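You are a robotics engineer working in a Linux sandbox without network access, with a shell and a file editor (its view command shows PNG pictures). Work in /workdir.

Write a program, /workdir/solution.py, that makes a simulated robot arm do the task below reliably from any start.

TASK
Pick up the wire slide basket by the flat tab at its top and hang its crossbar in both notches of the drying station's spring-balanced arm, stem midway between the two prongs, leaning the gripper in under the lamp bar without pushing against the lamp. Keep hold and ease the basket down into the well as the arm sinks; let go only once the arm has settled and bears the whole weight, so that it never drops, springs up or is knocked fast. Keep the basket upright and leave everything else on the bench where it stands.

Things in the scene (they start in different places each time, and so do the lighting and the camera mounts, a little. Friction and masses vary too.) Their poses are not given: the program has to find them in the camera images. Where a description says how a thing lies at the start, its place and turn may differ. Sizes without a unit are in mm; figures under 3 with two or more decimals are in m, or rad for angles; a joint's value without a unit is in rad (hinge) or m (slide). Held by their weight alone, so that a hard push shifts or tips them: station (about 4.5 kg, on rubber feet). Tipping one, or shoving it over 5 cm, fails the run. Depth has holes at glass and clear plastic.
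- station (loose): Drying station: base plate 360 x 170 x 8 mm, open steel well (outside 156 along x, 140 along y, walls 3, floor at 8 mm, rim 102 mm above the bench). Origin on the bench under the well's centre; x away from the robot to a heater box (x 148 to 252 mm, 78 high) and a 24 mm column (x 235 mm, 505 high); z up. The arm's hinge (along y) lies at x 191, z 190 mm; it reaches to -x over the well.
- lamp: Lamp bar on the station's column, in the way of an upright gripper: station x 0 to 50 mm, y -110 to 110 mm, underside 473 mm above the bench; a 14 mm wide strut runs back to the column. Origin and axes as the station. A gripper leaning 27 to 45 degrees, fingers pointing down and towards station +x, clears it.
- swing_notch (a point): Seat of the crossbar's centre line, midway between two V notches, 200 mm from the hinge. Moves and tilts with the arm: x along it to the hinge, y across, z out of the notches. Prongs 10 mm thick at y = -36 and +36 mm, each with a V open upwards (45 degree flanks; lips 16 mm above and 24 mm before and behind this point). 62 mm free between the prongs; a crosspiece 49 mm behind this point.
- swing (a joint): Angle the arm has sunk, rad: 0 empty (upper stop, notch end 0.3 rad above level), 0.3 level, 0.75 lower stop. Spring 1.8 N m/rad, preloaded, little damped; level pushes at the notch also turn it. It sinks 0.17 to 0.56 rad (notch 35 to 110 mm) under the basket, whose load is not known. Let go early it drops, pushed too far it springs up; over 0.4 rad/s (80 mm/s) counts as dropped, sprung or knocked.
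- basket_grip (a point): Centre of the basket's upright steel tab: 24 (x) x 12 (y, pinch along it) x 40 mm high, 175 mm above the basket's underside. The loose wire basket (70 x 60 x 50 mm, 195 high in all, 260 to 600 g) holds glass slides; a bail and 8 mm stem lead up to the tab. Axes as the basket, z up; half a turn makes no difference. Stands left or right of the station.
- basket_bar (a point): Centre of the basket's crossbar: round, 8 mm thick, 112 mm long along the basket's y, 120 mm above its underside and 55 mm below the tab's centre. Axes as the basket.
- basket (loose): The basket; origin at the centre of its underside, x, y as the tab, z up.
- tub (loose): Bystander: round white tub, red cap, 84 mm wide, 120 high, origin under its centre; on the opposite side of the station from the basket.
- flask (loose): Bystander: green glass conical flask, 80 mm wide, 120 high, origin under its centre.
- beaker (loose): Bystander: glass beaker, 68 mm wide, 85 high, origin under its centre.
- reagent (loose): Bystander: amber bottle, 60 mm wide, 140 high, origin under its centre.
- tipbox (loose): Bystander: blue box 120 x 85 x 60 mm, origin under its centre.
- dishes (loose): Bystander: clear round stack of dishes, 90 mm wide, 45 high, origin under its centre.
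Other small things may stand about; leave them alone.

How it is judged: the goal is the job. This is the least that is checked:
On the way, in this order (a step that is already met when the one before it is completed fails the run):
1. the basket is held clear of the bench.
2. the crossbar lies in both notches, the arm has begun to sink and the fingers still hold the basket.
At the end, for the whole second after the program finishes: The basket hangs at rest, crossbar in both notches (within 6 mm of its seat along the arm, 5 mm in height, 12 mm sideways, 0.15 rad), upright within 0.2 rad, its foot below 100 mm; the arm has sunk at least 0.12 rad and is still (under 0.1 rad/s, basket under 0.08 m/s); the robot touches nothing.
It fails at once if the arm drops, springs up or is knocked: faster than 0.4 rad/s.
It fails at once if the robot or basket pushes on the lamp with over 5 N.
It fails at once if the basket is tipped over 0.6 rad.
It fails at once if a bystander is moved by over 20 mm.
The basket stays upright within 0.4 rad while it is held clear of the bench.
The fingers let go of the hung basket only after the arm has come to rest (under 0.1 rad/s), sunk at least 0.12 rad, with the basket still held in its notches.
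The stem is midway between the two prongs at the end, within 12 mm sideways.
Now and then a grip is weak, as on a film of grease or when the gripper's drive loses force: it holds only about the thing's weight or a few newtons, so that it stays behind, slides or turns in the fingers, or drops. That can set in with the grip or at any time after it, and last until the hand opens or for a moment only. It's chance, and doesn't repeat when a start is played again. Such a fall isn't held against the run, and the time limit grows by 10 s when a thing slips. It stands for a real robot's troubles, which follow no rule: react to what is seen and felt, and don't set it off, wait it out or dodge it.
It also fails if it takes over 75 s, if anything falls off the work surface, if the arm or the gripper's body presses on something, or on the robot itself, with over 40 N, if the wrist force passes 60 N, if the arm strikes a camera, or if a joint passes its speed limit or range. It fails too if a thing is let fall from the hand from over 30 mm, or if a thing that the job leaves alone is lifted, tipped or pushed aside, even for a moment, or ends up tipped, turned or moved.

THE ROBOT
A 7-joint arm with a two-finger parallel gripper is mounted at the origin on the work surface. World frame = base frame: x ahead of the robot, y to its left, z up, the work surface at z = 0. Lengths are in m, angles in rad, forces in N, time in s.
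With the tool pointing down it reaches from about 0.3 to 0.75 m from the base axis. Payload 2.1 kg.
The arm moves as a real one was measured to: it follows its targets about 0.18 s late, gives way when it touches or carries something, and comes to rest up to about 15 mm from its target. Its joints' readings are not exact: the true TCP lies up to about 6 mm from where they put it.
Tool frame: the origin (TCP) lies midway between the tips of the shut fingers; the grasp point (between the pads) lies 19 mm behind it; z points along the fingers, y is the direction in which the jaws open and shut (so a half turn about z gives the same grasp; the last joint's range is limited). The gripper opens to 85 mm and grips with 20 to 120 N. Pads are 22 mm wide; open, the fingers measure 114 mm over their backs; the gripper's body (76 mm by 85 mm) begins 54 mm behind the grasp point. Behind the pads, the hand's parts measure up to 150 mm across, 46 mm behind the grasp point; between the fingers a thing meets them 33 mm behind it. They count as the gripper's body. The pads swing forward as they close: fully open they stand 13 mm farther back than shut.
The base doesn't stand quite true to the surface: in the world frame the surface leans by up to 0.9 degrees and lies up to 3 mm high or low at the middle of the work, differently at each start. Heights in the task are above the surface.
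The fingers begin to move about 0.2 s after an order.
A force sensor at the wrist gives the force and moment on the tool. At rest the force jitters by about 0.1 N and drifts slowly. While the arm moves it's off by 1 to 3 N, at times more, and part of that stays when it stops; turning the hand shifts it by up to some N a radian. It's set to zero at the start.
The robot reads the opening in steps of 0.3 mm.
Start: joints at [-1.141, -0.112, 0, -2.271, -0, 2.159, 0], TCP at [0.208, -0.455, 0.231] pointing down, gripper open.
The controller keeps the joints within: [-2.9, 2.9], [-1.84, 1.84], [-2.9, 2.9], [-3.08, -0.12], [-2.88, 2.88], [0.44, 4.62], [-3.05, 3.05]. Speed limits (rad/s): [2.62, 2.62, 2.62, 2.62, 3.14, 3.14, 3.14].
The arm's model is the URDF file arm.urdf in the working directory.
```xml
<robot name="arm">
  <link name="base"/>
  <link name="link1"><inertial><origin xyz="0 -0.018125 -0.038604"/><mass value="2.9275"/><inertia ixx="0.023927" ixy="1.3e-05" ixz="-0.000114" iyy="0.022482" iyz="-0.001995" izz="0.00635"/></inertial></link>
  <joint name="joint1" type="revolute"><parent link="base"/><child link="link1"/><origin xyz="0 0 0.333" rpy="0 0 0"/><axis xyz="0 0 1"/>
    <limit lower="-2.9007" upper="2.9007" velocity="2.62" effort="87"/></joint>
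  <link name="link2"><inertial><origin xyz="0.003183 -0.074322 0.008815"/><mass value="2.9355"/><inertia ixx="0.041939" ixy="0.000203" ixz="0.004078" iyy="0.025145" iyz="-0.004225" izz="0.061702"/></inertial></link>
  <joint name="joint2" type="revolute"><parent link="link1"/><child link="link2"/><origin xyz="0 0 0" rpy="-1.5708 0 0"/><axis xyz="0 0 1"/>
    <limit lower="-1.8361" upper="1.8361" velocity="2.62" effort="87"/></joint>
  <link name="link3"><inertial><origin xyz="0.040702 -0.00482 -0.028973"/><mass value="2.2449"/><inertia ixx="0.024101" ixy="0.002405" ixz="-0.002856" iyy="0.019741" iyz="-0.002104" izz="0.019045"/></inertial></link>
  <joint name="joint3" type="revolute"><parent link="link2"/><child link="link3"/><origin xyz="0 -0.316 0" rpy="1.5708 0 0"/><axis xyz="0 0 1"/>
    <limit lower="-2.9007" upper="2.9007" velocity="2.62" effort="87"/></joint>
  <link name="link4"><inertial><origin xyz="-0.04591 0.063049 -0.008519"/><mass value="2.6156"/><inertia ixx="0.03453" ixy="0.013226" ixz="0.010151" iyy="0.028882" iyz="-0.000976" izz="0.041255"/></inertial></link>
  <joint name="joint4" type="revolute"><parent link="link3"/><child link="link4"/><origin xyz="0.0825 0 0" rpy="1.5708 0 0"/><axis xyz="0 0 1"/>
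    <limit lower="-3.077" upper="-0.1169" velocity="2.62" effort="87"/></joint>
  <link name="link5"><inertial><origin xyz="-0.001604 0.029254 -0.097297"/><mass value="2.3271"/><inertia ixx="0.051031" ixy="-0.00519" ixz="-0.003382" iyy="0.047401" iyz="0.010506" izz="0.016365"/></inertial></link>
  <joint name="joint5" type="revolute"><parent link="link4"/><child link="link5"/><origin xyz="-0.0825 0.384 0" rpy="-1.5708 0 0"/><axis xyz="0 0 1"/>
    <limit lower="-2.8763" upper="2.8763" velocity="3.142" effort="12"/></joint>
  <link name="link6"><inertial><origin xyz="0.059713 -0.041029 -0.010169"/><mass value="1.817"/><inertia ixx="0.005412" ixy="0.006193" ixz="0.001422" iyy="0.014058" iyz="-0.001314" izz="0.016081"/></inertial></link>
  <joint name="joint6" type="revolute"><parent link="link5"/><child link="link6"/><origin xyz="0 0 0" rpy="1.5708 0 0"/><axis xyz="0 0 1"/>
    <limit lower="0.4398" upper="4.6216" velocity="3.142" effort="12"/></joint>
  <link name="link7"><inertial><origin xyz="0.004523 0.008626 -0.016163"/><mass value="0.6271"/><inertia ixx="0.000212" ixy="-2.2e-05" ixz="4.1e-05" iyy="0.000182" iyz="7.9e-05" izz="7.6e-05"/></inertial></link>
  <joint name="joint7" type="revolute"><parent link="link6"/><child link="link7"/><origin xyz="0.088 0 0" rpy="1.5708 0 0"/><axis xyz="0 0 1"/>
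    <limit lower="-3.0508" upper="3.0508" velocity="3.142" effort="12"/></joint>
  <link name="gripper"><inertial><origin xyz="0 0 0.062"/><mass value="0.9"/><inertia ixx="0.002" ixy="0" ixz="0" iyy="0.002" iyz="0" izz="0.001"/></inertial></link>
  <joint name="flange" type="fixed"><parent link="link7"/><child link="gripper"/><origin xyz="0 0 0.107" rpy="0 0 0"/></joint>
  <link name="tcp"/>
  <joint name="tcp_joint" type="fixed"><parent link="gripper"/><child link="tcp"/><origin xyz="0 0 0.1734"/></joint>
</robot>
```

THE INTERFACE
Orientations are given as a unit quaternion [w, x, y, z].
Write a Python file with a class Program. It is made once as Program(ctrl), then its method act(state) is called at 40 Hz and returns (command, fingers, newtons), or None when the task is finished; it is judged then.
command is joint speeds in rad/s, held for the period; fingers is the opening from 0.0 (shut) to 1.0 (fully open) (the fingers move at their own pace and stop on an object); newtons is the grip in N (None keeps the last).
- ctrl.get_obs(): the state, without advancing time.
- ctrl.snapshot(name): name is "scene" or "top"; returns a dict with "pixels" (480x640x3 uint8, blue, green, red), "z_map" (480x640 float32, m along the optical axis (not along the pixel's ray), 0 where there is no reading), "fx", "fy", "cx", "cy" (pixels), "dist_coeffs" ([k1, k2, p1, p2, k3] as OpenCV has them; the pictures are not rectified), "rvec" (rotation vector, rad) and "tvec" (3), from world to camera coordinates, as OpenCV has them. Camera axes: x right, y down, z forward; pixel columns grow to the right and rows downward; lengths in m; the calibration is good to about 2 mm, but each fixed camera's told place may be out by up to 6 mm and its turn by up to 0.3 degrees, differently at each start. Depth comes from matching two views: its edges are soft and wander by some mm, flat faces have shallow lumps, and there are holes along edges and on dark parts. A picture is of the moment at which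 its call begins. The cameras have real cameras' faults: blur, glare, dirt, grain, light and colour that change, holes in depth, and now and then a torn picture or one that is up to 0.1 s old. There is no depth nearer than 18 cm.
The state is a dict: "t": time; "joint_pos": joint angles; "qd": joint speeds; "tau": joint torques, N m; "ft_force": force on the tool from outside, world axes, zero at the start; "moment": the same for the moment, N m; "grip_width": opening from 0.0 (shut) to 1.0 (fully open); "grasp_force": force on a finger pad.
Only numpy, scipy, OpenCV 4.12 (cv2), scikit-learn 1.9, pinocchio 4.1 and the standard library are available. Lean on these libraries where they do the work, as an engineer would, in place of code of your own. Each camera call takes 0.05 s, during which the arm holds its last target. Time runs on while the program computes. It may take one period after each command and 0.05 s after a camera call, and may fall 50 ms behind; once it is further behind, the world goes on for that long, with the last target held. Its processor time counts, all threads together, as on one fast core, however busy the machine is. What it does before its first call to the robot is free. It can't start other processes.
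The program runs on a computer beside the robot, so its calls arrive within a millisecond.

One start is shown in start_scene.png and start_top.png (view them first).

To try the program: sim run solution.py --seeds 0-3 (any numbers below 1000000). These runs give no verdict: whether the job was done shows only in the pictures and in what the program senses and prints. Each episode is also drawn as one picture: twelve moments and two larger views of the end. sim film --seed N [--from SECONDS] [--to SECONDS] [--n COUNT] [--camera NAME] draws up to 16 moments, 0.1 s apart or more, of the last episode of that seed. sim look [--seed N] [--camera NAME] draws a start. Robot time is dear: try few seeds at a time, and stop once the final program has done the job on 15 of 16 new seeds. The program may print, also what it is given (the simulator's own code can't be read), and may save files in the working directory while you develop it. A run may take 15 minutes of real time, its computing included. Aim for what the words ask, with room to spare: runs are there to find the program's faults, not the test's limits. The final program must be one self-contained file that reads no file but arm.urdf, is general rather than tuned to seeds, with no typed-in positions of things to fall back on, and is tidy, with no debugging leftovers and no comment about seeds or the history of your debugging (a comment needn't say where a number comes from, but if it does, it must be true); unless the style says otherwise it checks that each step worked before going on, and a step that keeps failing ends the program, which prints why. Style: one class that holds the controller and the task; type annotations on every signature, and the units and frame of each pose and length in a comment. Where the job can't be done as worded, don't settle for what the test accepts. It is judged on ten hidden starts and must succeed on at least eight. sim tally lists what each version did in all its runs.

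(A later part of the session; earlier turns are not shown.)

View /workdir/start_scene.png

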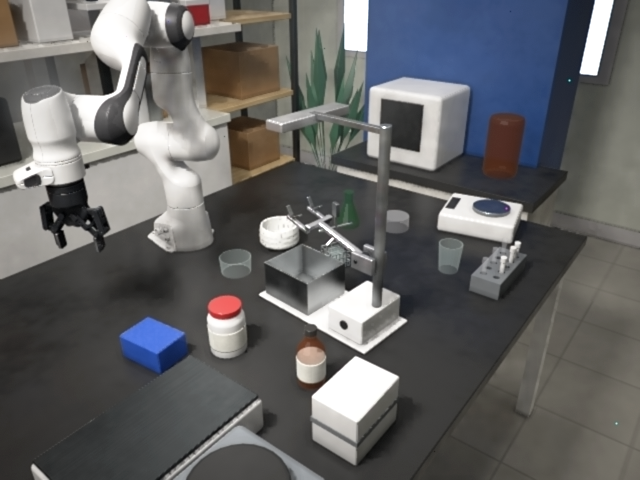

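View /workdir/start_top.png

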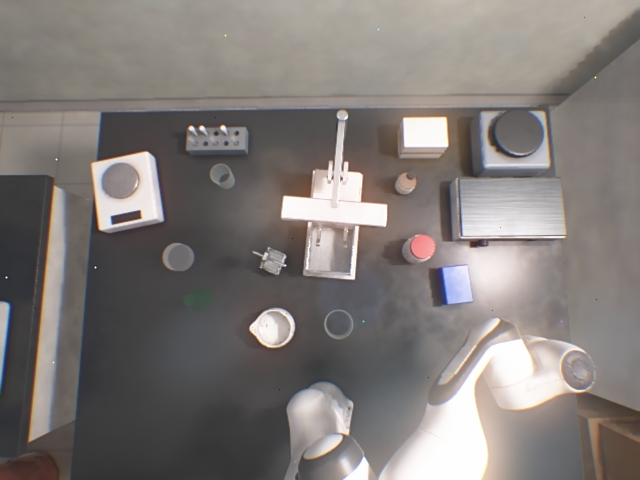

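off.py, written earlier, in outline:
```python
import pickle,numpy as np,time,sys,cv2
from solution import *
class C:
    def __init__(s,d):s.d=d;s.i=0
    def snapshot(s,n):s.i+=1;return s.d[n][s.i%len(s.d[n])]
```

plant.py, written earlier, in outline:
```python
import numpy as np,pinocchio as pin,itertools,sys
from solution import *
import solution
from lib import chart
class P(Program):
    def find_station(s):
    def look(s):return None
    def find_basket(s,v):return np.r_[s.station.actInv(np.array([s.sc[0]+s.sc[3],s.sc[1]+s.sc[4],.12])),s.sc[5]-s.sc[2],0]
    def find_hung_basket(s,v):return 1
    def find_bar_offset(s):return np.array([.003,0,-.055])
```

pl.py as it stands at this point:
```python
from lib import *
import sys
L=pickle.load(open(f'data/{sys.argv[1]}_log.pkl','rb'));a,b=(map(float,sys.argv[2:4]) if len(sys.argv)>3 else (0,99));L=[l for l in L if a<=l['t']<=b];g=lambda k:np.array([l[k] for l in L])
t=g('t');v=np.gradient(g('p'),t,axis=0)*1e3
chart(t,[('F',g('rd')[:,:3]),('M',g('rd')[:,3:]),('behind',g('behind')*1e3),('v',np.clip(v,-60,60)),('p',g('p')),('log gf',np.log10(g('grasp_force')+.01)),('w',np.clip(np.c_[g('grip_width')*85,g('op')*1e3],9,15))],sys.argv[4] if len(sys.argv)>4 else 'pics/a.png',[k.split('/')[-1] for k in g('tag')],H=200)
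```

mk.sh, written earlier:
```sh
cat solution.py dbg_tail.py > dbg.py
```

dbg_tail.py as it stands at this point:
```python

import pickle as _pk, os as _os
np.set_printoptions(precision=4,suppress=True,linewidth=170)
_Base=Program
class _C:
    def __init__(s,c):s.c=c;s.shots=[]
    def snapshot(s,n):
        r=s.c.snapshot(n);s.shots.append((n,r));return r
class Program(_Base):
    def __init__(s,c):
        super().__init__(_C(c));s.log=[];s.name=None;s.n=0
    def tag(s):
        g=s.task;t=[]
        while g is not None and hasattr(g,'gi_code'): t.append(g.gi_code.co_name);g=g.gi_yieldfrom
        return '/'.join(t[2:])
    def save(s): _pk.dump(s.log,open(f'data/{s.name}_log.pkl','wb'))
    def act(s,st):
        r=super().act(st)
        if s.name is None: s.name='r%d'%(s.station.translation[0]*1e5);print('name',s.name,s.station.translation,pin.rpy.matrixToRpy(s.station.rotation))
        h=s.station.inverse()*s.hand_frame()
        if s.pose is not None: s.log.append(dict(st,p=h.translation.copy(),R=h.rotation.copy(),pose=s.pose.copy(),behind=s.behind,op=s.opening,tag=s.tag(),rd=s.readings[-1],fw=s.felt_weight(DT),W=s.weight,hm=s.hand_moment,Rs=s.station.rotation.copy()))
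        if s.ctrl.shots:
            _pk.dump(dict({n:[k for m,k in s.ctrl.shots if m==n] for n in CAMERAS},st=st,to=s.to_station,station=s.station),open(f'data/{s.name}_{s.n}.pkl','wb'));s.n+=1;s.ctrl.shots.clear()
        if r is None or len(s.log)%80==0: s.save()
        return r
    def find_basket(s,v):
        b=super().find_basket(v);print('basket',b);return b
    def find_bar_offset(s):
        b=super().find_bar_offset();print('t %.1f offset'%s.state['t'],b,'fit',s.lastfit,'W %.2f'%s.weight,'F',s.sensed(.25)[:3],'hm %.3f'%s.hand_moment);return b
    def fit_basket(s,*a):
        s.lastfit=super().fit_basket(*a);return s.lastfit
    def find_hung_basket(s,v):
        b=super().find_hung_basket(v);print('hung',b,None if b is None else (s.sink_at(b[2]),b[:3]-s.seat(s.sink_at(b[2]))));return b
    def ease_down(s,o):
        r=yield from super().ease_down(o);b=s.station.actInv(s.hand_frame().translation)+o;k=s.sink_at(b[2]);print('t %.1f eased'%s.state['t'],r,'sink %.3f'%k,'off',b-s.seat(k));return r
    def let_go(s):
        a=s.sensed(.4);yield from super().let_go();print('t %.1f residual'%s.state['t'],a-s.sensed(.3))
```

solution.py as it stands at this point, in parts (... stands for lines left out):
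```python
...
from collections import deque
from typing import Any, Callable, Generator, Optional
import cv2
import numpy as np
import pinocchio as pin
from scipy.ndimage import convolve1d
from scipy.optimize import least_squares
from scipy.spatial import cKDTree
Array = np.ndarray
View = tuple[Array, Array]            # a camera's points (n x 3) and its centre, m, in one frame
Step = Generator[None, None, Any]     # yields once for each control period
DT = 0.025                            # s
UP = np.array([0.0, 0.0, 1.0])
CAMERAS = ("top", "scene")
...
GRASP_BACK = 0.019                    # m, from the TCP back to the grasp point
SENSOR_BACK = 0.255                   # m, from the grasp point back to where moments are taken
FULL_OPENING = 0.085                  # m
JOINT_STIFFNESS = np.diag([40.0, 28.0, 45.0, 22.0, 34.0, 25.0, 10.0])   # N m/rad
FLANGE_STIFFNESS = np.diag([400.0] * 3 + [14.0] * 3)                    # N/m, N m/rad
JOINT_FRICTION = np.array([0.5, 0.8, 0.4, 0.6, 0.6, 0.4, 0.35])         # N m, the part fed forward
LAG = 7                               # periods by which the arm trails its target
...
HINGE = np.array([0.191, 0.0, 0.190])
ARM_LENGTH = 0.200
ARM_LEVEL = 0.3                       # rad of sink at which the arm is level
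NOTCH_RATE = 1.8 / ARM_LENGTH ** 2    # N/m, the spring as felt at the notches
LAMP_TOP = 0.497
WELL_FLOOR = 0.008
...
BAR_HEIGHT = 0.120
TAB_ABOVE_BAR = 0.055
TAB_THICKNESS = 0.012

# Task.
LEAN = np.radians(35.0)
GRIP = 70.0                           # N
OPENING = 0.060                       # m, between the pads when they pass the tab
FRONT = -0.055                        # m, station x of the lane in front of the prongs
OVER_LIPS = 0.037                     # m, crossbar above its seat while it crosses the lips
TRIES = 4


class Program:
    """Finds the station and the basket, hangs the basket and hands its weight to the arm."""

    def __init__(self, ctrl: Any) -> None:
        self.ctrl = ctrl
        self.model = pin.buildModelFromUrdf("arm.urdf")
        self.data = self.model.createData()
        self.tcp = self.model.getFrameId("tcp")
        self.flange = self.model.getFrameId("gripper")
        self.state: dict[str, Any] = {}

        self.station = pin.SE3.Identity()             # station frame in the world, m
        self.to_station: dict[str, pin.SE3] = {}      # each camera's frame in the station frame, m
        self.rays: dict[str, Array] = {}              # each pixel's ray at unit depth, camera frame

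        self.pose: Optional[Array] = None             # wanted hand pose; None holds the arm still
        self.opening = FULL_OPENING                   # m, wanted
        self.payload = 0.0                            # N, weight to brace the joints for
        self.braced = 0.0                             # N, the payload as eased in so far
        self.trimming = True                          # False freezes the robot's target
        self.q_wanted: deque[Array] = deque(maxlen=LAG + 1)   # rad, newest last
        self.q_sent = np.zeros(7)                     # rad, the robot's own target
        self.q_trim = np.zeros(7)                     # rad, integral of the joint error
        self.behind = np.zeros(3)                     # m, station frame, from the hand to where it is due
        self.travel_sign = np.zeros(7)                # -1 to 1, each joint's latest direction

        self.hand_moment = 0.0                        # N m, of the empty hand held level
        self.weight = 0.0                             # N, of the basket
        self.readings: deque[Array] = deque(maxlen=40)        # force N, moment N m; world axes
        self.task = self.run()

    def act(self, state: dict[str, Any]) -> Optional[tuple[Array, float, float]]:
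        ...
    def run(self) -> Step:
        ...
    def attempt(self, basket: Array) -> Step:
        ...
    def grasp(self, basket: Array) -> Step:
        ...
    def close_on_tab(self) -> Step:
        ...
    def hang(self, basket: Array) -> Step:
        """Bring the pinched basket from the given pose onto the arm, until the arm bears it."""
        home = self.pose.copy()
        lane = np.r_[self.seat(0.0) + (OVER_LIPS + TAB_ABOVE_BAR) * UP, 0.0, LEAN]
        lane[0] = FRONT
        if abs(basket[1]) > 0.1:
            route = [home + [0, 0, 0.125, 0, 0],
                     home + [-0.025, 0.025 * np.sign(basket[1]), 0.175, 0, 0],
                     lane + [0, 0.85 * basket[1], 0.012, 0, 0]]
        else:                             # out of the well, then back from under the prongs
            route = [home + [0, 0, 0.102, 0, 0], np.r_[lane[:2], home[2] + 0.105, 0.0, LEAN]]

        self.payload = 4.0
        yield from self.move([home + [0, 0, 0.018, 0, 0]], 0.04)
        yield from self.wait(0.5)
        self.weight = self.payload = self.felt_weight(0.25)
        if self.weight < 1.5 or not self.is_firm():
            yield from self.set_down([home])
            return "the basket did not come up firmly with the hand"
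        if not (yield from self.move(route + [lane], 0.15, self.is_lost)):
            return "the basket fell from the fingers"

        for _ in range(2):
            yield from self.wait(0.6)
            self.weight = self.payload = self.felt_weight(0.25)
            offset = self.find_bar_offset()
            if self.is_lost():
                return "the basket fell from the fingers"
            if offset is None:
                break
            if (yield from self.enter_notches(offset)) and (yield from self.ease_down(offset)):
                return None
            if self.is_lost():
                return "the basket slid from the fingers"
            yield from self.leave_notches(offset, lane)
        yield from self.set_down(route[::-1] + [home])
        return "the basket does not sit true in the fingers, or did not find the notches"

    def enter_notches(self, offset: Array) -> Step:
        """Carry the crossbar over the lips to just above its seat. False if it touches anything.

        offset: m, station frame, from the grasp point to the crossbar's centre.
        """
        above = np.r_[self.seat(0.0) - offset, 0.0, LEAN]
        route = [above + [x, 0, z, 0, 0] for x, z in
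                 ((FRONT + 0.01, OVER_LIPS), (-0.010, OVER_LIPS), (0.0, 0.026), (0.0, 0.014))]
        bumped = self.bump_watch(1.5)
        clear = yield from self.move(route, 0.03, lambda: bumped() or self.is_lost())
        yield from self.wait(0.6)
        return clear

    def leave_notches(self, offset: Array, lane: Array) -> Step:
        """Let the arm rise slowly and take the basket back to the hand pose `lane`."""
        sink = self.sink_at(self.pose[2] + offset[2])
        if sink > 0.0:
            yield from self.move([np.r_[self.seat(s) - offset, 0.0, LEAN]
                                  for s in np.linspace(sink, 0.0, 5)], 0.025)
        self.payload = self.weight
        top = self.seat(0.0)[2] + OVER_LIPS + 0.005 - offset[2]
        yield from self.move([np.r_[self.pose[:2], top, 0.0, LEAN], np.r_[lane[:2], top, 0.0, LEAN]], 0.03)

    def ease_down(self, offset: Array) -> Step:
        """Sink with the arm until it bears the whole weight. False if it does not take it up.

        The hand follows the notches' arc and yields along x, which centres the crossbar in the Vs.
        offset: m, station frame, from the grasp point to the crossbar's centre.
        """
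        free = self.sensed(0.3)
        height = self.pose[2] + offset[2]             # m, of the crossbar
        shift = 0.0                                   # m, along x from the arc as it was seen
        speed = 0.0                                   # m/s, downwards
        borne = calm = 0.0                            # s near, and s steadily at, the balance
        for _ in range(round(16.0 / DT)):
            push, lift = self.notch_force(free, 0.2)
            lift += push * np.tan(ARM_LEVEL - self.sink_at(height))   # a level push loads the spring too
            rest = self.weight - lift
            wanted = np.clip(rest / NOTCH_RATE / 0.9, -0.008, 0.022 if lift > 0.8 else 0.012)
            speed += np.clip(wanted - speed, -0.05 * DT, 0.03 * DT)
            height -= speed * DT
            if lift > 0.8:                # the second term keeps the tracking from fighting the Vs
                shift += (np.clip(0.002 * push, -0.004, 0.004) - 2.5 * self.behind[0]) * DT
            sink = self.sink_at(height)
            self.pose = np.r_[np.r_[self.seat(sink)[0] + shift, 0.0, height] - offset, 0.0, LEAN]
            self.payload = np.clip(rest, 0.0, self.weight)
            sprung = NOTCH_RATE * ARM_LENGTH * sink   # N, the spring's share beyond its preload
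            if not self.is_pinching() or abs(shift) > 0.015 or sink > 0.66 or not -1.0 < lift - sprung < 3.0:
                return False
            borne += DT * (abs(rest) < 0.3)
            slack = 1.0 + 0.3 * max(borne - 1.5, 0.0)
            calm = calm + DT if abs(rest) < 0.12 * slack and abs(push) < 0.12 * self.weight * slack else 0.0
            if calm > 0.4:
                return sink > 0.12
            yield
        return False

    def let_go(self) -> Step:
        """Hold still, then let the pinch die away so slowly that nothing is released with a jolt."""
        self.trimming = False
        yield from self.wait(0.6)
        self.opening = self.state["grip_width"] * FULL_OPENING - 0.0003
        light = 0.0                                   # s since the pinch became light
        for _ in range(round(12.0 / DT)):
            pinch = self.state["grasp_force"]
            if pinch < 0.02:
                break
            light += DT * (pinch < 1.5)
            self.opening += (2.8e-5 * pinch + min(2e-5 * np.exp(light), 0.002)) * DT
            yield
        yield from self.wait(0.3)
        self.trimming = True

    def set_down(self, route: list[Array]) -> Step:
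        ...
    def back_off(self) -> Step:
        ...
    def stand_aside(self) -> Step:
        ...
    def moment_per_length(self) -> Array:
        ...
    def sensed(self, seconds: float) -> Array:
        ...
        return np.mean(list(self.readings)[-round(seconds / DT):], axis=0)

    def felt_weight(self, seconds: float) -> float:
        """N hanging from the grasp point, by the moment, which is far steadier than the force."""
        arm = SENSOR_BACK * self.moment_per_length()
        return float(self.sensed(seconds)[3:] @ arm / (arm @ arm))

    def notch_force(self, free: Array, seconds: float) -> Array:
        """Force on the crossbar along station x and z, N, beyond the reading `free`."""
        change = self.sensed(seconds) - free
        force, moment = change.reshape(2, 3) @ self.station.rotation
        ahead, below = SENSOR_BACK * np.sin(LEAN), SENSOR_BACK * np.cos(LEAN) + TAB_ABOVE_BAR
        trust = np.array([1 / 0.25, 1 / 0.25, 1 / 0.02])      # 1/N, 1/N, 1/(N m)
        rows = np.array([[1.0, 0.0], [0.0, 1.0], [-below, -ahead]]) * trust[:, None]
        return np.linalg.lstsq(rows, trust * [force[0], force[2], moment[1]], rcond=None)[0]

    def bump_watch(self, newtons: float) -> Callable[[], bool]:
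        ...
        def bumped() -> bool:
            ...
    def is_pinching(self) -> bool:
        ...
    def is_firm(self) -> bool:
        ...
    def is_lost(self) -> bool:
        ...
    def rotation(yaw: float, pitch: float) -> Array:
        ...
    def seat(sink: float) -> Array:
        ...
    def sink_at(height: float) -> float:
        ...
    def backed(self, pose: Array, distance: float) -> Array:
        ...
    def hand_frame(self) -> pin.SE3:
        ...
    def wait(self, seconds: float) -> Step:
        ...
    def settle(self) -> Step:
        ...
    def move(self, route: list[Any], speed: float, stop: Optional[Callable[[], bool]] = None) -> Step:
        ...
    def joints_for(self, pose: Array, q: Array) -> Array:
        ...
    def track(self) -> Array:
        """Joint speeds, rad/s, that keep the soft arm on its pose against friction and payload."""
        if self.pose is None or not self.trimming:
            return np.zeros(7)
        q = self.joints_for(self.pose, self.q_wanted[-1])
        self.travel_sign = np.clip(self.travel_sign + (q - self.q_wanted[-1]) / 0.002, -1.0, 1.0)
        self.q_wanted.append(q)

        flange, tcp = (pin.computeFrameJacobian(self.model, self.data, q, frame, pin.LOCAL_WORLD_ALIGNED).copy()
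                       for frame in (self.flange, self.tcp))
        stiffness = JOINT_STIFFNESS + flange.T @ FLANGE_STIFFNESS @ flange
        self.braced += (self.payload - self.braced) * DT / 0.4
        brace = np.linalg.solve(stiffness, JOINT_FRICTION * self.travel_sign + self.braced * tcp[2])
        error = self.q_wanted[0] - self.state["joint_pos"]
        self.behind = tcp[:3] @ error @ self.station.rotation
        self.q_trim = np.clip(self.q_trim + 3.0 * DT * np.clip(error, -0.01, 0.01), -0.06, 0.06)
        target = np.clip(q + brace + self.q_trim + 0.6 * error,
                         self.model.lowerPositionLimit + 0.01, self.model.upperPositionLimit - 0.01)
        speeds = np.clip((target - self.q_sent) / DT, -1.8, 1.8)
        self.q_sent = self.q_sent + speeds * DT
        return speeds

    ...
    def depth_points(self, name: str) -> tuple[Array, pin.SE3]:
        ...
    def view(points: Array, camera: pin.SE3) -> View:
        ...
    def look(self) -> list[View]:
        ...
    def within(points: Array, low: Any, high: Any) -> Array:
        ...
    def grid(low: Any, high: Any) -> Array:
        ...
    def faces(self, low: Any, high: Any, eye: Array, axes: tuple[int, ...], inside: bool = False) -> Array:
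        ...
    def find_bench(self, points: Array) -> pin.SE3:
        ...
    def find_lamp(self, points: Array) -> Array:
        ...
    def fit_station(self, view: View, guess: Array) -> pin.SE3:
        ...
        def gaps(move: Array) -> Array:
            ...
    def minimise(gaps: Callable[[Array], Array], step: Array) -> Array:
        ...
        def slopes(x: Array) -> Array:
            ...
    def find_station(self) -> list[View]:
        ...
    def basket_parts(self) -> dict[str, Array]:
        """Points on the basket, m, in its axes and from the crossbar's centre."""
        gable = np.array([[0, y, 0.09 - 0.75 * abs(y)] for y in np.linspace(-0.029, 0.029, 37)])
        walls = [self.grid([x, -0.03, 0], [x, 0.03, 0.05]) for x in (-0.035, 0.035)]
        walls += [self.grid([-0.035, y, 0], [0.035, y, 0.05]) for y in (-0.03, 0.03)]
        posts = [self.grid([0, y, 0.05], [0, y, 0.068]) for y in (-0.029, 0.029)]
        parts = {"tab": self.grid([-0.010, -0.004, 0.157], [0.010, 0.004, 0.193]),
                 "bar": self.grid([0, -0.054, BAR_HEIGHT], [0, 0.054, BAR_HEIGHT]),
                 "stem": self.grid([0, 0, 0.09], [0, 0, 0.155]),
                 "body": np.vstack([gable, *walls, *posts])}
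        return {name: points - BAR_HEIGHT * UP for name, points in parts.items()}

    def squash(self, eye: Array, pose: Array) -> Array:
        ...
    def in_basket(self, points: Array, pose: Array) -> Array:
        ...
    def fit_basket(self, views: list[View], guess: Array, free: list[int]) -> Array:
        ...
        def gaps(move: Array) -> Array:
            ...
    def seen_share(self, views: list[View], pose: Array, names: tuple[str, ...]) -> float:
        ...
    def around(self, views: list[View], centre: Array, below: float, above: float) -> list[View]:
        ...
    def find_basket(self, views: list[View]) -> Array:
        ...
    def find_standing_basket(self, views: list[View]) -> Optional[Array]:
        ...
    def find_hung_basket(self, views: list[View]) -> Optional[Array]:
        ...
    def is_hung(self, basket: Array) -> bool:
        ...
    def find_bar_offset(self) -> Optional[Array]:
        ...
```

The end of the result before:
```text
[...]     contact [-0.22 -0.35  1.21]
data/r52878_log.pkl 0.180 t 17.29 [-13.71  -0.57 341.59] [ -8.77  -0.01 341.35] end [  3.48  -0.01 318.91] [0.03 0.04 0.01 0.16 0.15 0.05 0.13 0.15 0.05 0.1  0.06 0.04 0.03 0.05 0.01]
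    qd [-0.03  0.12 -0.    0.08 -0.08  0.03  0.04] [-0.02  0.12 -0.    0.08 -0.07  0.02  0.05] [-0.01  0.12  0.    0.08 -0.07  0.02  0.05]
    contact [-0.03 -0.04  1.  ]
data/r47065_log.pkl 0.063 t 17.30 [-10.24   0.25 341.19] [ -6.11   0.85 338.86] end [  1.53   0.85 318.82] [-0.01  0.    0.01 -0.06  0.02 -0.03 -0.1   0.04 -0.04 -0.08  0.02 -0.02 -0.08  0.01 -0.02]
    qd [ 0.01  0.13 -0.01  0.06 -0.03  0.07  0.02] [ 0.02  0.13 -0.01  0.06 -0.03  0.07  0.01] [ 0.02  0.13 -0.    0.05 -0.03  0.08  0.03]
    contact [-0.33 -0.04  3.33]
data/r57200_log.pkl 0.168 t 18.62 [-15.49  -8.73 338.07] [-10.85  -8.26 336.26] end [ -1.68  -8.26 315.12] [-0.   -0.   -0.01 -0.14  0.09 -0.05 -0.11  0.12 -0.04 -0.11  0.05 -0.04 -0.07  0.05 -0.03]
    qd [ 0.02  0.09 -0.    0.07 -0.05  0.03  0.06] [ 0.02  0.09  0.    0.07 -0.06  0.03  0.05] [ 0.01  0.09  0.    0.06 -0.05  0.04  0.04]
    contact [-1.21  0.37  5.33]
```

```bash
cd /workdir; cat > v8.py <<'E'
from off import *
A=[];B=[]
for i in range(6):
    d=pickle.load(open(f'data/s{i}.pkl','rb'));p=Program(C(d));p.state=d['st'];b=p.find_basket(p.find_station())
    s=d['scene'][0];K=np.array([[s['fx'],0,s['cx']],[0,s['fy'],s['cy']],[0,0,1]]);T=p.to_station['scene'].inverse();im=np.mean([k['pixels'] for k in d['scene']],0).astype('u1')
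    def warp(f):
        u,v=np.meshgrid(np.linspace(-.05,.05,450),np.linspace(.05,-.05,450));P=f(u.ravel(),v.ravel())
        U=cv2.projectPoints(P,cv2.Rodrigues(T.rotation)[0],T.translation,K,None)[0].reshape(450,450,2).astype('f4');o=cv2.remap(im,U,None,cv2.INTER_CUBIC)
        for k in range(0,450,45):
            for j in range(0,450,45):cv2.circle(o,(k,j),3 if k==j==225 else 1,(0,0,255),-1)
        return o
    A.append(warp(lambda u,v:p.seat(0)+np.c_[u,0*u-.038,v]));B.append(warp(lambda u,v:b[:3]+np.c_[0*u,u,v-.04]@p.rotation(b[3],0).T))
k=[0,1,3,4];cv2.imwrite('pics/a.png',np.vstack([np.hstack([A[i] for i in k]),np.hstack([B[i] for i in k])]))
E
python v8.py
```

View /workdir/pics/a.png

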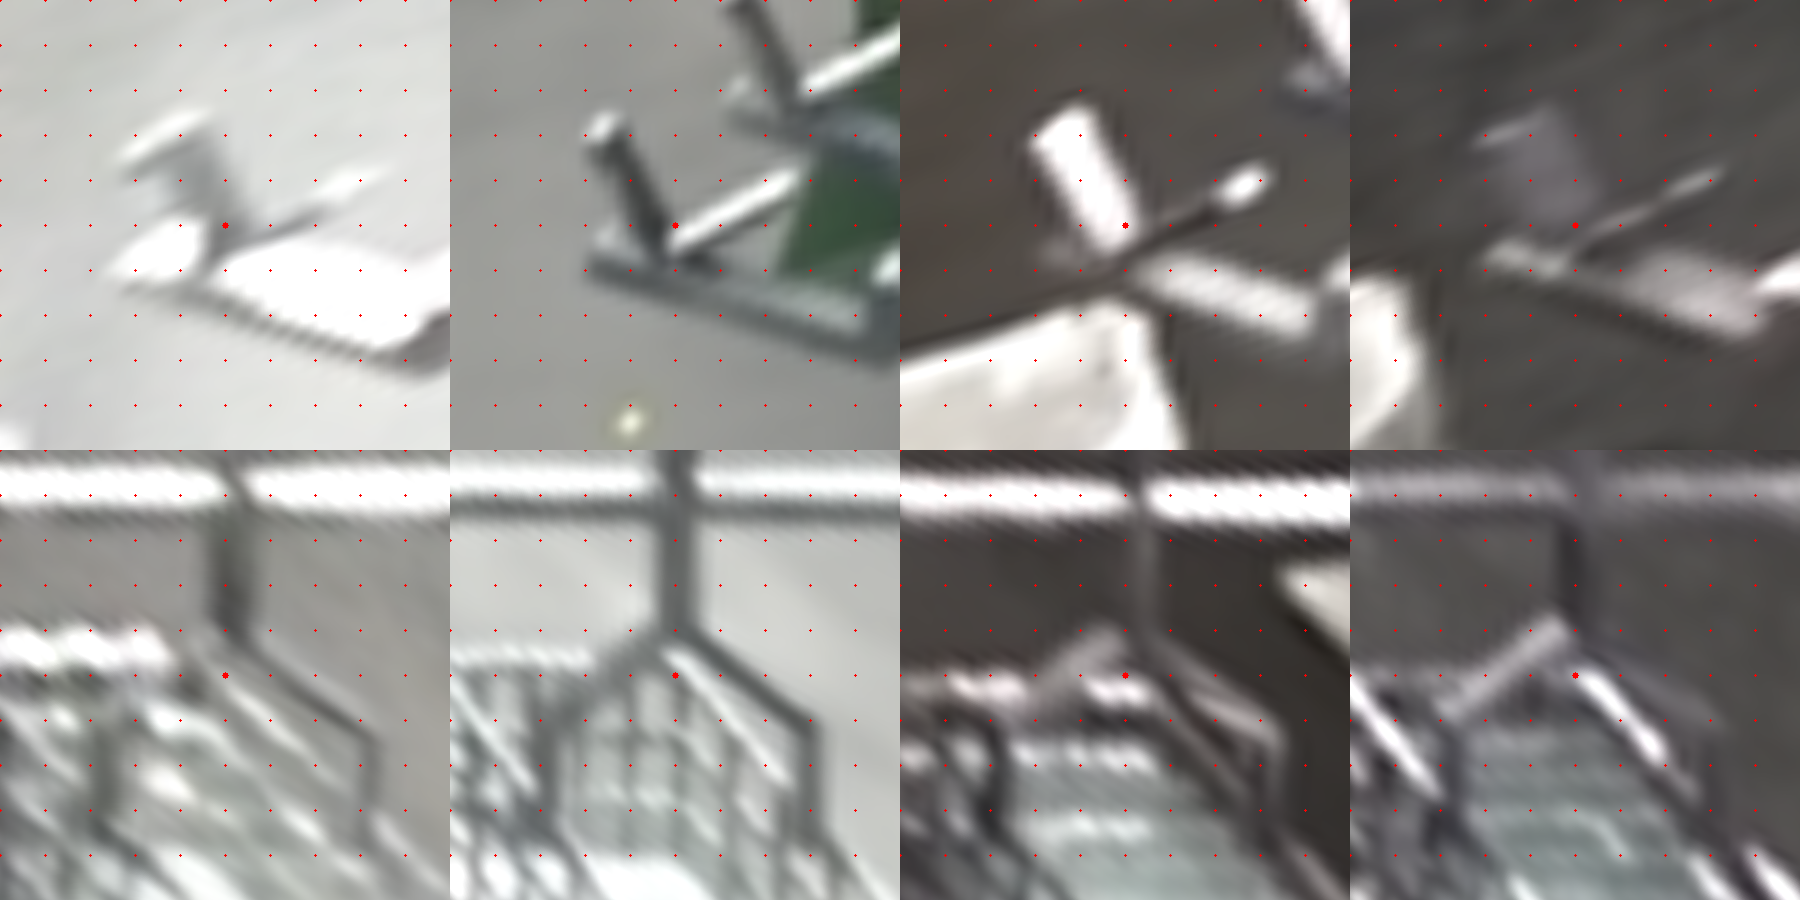

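```bash
cd /workdir; python - <<'E'
s=open('solution.py').read()
def rep(a,b):
    global s
    assert s.count(a)==1,a
    s=s.replace(a,b)
rep("OVER_LIPS = 0.037                     # m, crossbar above its seat while it crosses the lips",
"OVER_LIPS = 0.0315                    # m, crossbar over its seat: it clears the lips, the bail the prongs")
rep("0.85 * basket[1], 0.012","0.85 * basket[1], 0.018")
rep("((FRONT + 0.01, OVER_LIPS), (-0.010, OVER_LIPS), (0.0, 0.026), (0.0, 0.014))]","ENTRY]")
rep("for x, z in\n                 ENTRY]","for x, z in ENTRY]")
rep("TRIES = 4","ENTRY = ((-0.048, OVER_LIPS), (-0.017, OVER_LIPS), (-0.008, 0.027), (0.0, 0.016))   # m, x and z from the seat\nTRIES = 4")
rep("self.move(route, 0.03, lambda","self.move(route, 0.025, lambda")
a=s.index("        top = self.seat(0.0)[2] + OVER");b=s.index("    def ease_down")
s=s[:a]+'''        above = np.r_[self.seat(0.0) - offset, 0.0, LEAN]
        yield from self.move([above + [x, 0, z, 0, 0] for x, z in ENTRY[::-1]
                              if sink > 0.0 or above[0] + x < self.pose[0] + 0.002] + [lane], 0.025)

'''+s[b:]
a=s.index("    def ease_down");b=s.index("    def let_go")
s=s[:a]+'''    def ease_down(self, offset: Array) -> Step:
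        """Sink with the arm until it bears the whole weight. False if it does not take it up.

        The hand follows the notches' arc, yielding along x and in yaw so that the crossbar finds
        the bottom of both Vs. offset: m, station frame, from the grasp point to the crossbar.
        """
        free = self.sensed(0.3)
        height = self.pose[2] + offset[2]             # m, of the crossbar as wanted
        balance = self.seat(0.17)[2]                  # m, height at which the arm should bear it all
        shift, yaw = 0.0, 0.0                         # m along x and rad, yielded so far
        speed = 0.0                                   # m/s, downwards
        near = calm = 0.0                             # s spent near, and steadily at, the balance
        for _ in range(round(18.0 / DT)):
            push, lift, twist = self.notch_load(free, 0.15)
            actual = self.station.actInv(self.hand_frame().translation)[2] + offset[2]
            sink = self.sink_at(actual)
            lift += push * np.tan(ARM_LEVEL - sink)   # a level push loads the spring too
            rest = self.weight - lift
            touching = lift > 0.7 and actual < self.seat(0.0)[2] + 0.01
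            if touching:
                balance += (actual - rest / NOTCH_RATE - balance) * DT / 0.7
                # The last terms keep the tracking from fighting the Vs.
                shift += (np.clip(0.002 * push, -0.004, 0.004) - 2.5 * self.behind[0]) * DT
                yaw += (0.05 * twist - 2.5 * self.behind[5]) * DT
            wanted = np.clip((height - balance) / 0.6, -0.008, 0.022 if touching else 0.010)
            speed += np.clip(wanted - speed, -0.05 * DT, 0.03 * DT)
            height -= speed * DT
            bar = np.r_[self.seat(self.sink_at(height))[0] + shift, 0.0, height]
            self.pose = np.r_[bar - offset, yaw, LEAN]
            self.payload = np.clip(rest, 0.0, self.weight)

            sprung = NOTCH_RATE * ARM_LENGTH * sink   # N, the spring's share beyond its preload
            astray = abs(shift) > 0.015 or abs(yaw) > 0.12 or sink > 0.66
            if astray or not -1.0 < lift - sprung < 3.5 or not self.is_pinching():
                return False
            near += DT * (abs(actual - balance) < 0.005)
            give = 1.0 + 0.4 * max(near - 2.0, 0.0)   # friction in the joints can forbid a finer rest
            poised = abs(actual - balance) < 0.002 * give and abs(push) < 0.15 * self.weight * give
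            calm = calm + DT if touching and poised else 0.0
            if calm > 0.5:
                return sink > 0.12
            yield
        return False

'''+s[b:]
rep('''    def notch_force(self, free: Array, seconds: float) -> Array:
        """Force on the crossbar along station x and z, N, beyond the reading `free`."""''','''    def notch_load(self, free: Array, seconds: float) -> Array:
        """Load on the crossbar beyond the reading `free`, station axes: N along x and z, N m about z."""''')
rep("        return np.linalg.lstsq(rows, trust * [force[0], force[2], moment[1]], rcond=None)[0]",
"        planar = np.linalg.lstsq(rows, trust * [force[0], force[2], moment[1]], rcond=None)[0]\n        return np.r_[planar, moment[2] - ahead * force[1]]")
rep("self.behind = np.zeros(3)                     # m, station frame, from the hand to where it is due","self.behind = np.zeros(6)                     # m and rad, station axes: the hand's tracking error")
rep("self.behind = tcp[:3] @ error @ self.station.rotation","self.behind = ((tcp @ error).reshape(2, 3) @ self.station.rotation).ravel()")
rep("+ 0.6 * error","+ 0.35 * error")
rep("self.q_trim + 3.0 * DT","self.q_trim + 2.6 * DT")
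rep("0.09 - 0.75 * abs(y)","0.09 - 0.7 * abs(y)");rep("[0, y, 0.068]","[0, y, 0.07]")
open('solution.py','w').write(s)
s=open('dbg_tail.py').read()
s=s.replace("'off',b-s.seat(k))","'off',b-s.seat(k),'yaw %.3f'%s.pose[3])").replace("behind=s.behind","behind=s.behind[:3]")
s+='''    def enter_notches(s,o):
        n=len(s.log);r=yield from super().enter_notches(o);M=np.array([l['rd'][3:] for l in s.log[n:]]);d=np.linalg.norm(np.diff(M,axis=0),axis=1);print('entered',r,'jolt %.3f'%d.max(),s.log[n+d.argmax()]['p']+o-s.seat(0));return r
'''
open('dbg_tail.py','w').write(s)
E
OMP_NUM_THREADS=1 python -c "
from plant import *
run((.47,0,.04,.02,-.228,-.1));run((.57,0,.24,.02,.228,-.1),W=2.55,fs=1.3);run((.57,0,.24,.02,.228,-.1),W=2.55,fs=.7)"; sh mk.sh; sim run dbg.py --seeds 6-11
```

```text
The basket hangs on the arm.
[ 0.47   0.     0.04   0.02  -0.228 -0.1  ] T 31.8 margin [1.76  0.933 2.571 0.083 1.524 1.347 1.495] v 0.94 err [7.072 8.966 7.568] lamp 0.020 [18.175 -0.002  0.     0.32 ]
The basket hangs on the arm.
[ 0.57   0.     0.24   0.02   0.228 -0.1  ] T 31.2 margin [1.76  1.214 2.129 0.39  1.703 1.661 1.544] v 0.96 err [15.549  8.475  8.177] lamp 0.020 [20.375 -0.002 -0.     0.319]
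The basket hangs on the arm.
[ 0.57   0.     0.24   0.02   0.228 -0.1  ] T 31.4 margin [1.76  1.208 2.128 0.387 1.703 1.656 1.545] v 0.96 err [15.026  6.956 10.367] lamp 0.020 [20.05  -0.002 -0.     0.32 ]
seed 6: ran (42.87 s, 0.64 s of it while the program computed)
  peaks (forces smoothed over 0.04 s; joint_speed as a share of its limit): {'wrist_N': 6.54, 'joint_speed': 0.36}
  printed:
    basket [0.0562 0.1792 0.12   0.0862 0.    ]
    name r47691 [0.4769 0.0621 0.0006] [-0.0005  0.0097 -0.06  ]
    t 17.4 offset [-0.0003  0.0006 -0.0543] fit [-0.0579 -0.0016  0.2814  0.      0.0178] W 5.74 F [-0.4201  0.1657 -5.5685] hm 1.451
    entered True jolt 0.033 [-0.057  -0.0005  0.0328]
    t 28.9 eased True sink 0.505 off [ 0.0005 -0.0001  0.    ] yaw -0.017
    t 38.5 residual [ 0.2008 -0.2596  0.3862  0.1146 -0.1297 -0.0627]
    hung [-0.0054 -0.0038  0.1558  0.      0.    ] (0.4718995910627903, array([ 0.0007, -0.0038,  0.    ]))
    The basket hangs on the arm.
seed 7: ran (35.43 s, 0.62 s of it while the program computed)
  peaks (forces smoothed over 0.04 s; joint_speed as a share of its limit): {'wrist_N': 4.54, 'joint_speed': 0.3}
  printed:
    basket [-0.0205 -0.3188  0.12    0.4992  0.    ]
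    name r54408 [ 0.5441 -0.0198  0.0006] [ 0.0136 -0.0061 -0.1396]
    t 16.4 offset [-0.0036  0.0015 -0.0547] fit [-0.0603  0.0029  0.2802  0.      0.015 ] W 3.00 F [-0.3659  0.1486 -3.3899] hm 1.462
    entered True jolt 0.031 [-0.0459 -0.0028  0.0315]
    t 25.2 eased True sink 0.199 off [ 0.0013 -0.0001  0.    ] yaw -0.006
    t 31.1 residual [ 0.3281  0.1397 -0.1809  0.0892 -0.0373 -0.013 ]
    hung [-0.0082 -0.0002  0.2024  0.      0.    ] (0.23787301792561666, array([ 0.0004, -0.0002,  0.    ]))
    The basket hangs on the arm.
seed 8: ran (41.0 s, 0.75 s of it while the program computed)
  peaks (forces smoothed over 0.04 s; joint_speed as a share of its limit): {'wrist_N': 4.73, 'joint_speed': 0.3}
  printed:
    basket [-0.0435  0.362   0.12    0.1313  0.    ]
    name r56119 [ 0.5612  0.0218 -0.0006] [-0.0021  0.0047  0.1451]
    t 19.0 offset [ 0.0006  0.0006 -0.0536] fit [-0.0559 -0.0009  0.2827  0.      0.0136] W 3.63 F [ 0.4038  0.2815 -3.5392] hm 1.435
    entered True jolt 0.026 [-0.0444  0.0029  0.0317]
    t 28.4 eased True sink 0.273 off [ 0.0013 -0.0002  0.    ] yaw -0.009
    t 36.6 residual [ 0.1305 -0.0967 -0.0185  0.0897 -0.0349 -0.0395]
    hung [-0.0077 -0.002   0.1923  0.      0.    ] (0.288651309431789, array([ 0.0013, -0.002 ,  0.    ]))
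    The basket hangs on the arm.
seed 9: ran (42.16 s, 0.61 s of it while the program computed)
  peaks (forces smoothed over 0.04 s; joint_speed as a share of its limit): {'wrist_N': 6.42, 'joint_speed': 0.39}
  printed:
    basket [0.063  0.2584 0.12   0.4334 0.    ]
    name r50434 [ 0.5043  0.0718 -0.0002] [-0.0025  0.0094  0.1381]
    t 18.2 offset [-0.0004  0.0036 -0.0538] fit [-0.0565  0.002   0.2815  0.      0.0135] W 5.23 F [-0.5488  0.0471 -5.0889] hm 1.438
    entered True jolt 0.040 [-0.0565  0.0031  0.0324]
    t 29.3 eased True sink 0.442 off [ 0.0008 -0.0001  0.    ] yaw -0.009
    t 37.8 residual [ 0.1626 -0.7389  0.01    0.0068 -0.0355 -0.1122]
    hung [-0.0073 -0.0006  0.1608  0.      0.    ] (0.44677065422501583, array([-0.0004, -0.0006,  0.    ]))
    The basket hangs on the arm.
seed 10: ran (36.68 s, 0.58 s of it while the program computed)
  peaks (forces smoothed over 0.04 s; joint_speed as a share of its limit): {'wrist_N': 5.9, 'joint_speed': 0.3}
  printed:
    basket [ 0.0469 -0.166   0.12    0.504   0.    ]
    name r59916 [ 0.5992 -0.0036 -0.0006] [ 0.0064  0.0109 -0.1785]
    t 15.8 offset [-0.0027  0.0024 -0.0553] fit [-0.058   0.004   0.2802  0.      0.006 ] W 4.44 F [-0.0416 -0.4386 -4.6087] hm 1.434
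    entered True jolt 0.032 [0.001  0.0001 0.0152]
    t 26.3 eased True sink 0.367 off [-0.0008  0.0001  0.    ] yaw -0.012
    t 32.4 residual [ 0.362   0.0925 -0.1119  0.1839 -0.1401  0.0074]
    hung [-0.0067 -0.0005  0.174   0.      0.    ] (0.3803131373801949, array([ 0.0016, -0.0005,  0.    ]))
    The basket hangs on the arm.
seed 11: ran (73.22 s, 1.44 s of it while the program computed)
  peaks (forces smoothed over 0.04 s; joint_speed as a share of its limit): {'wrist_N': 8.75, 'joint_speed': 0.31}
  printed:
    basket [-0.1775  0.0971  0.12   -0.1935  0.    ]
    name r54313 [ 0.5431  0.0958 -0.0009] [-0.0049 -0.0042 -0.2338]
    t 17.1 offset None fit [-0.0696 -0.0047  0.2754  0.      0.2121] W 4.85 F [-0.0918  0.0736 -5.2331] hm 1.393
    At 22.6 s: the basket does not sit true in the fingers, or did not find the notches
    basket [-0.2133  0.1023  0.12   -0.1739  0.    ]
    t 47.5 offset [-0.0005 -0.0017 -0.058 ] fit [-0.0549 -0.0032  0.2783  0.      0.0146] W 5.84 F [-0.3543 -0.0494 -5.1892] hm 1.394
    entered True jolt 0.040 [-0.0552 -0.0025  0.0291]
    t 59.2 eased True sink 0.506 off [ 0.0005 -0.0001  0.    ] yaw -0.021
    t 68.8 residual [-0.0896 -0.3509  0.2253  0.1343 -0.0958 -0.0357]
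    hung [-0.0056 -0.0017  0.1526  0.      0.    ] (0.4878624395963449, array([-0.0002, -0.0017,  0.    ]))
    The basket hangs on the arm.
seed 6 drawn, picture: /workdir/pics/film_20_6.png
seed 7 drawn, picture: /workdir/pics/film_20_7.png
seed 8 drawn, picture: /workdir/pics/film_20_8.png
seed 9 drawn, picture: /workdir/pics/film_20_9.png
seed 10 drawn, picture: /workdir/pics/film_20_10.png
seed 11 drawn, picture: /workdir/pics/film_20_11.png
6 run
```

View /workdir/pics/film_20_11.png

```bash
cd /workdir; python pl.py r54313 0 50; sim film --seed 11 --from 9 --to 24 --n 16; sim tally
```

View /workdir/pics/a.png

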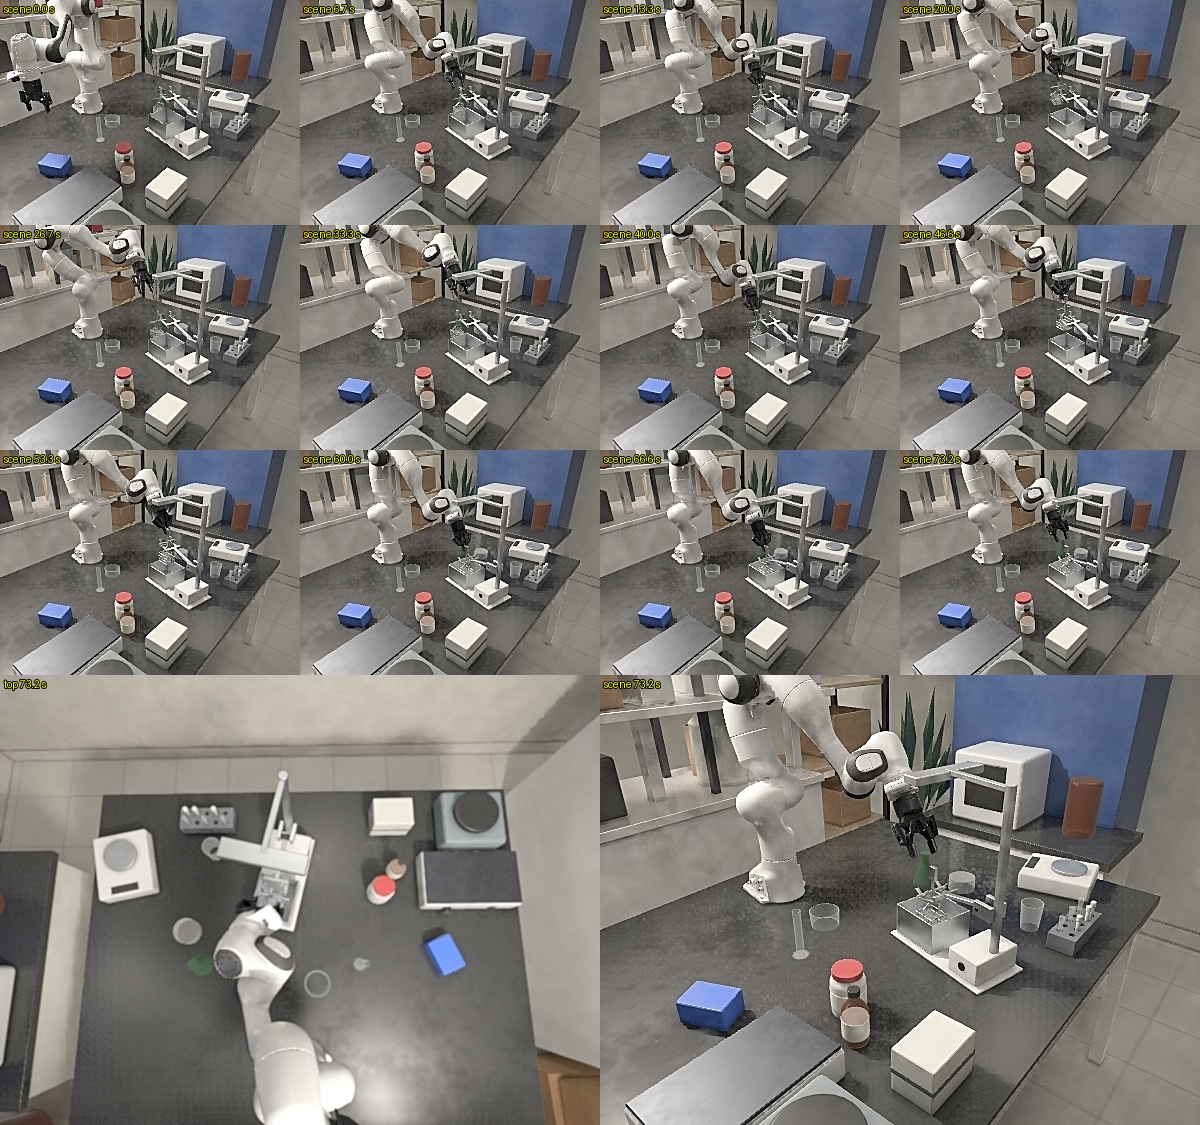

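```text
picture: /workdir/pics/part_0_11.png
version 1, grab.py: 6 runs, on seeds 0-5; peak wrist force 0 N, highest fall 0 mm, largest shift of a thing to be left alone 0 mm
version 2, exp1.py: 1 runs, on seeds 3; peak wrist force 6 N, highest fall 0 mm, largest shift of a thing to be left alone 0 mm
version 3, dbg.py: 3 runs, on seeds 1,3,5; peak wrist force 7 N, highest fall 0 mm, largest shift of a thing to be left alone 0 mm
version 4, dbg.py: 4 runs, on seeds 0-2,4; peak wrist force 6 N, highest fall 0 mm, largest shift of a thing to be left alone 0 mm
version 5, dbg.py: 6 runs, on seeds 6-11; peak wrist force 9 N, highest fall 0 mm, largest shift of a thing to be left alone 0 mm
The program as it stands hasn't run.
```

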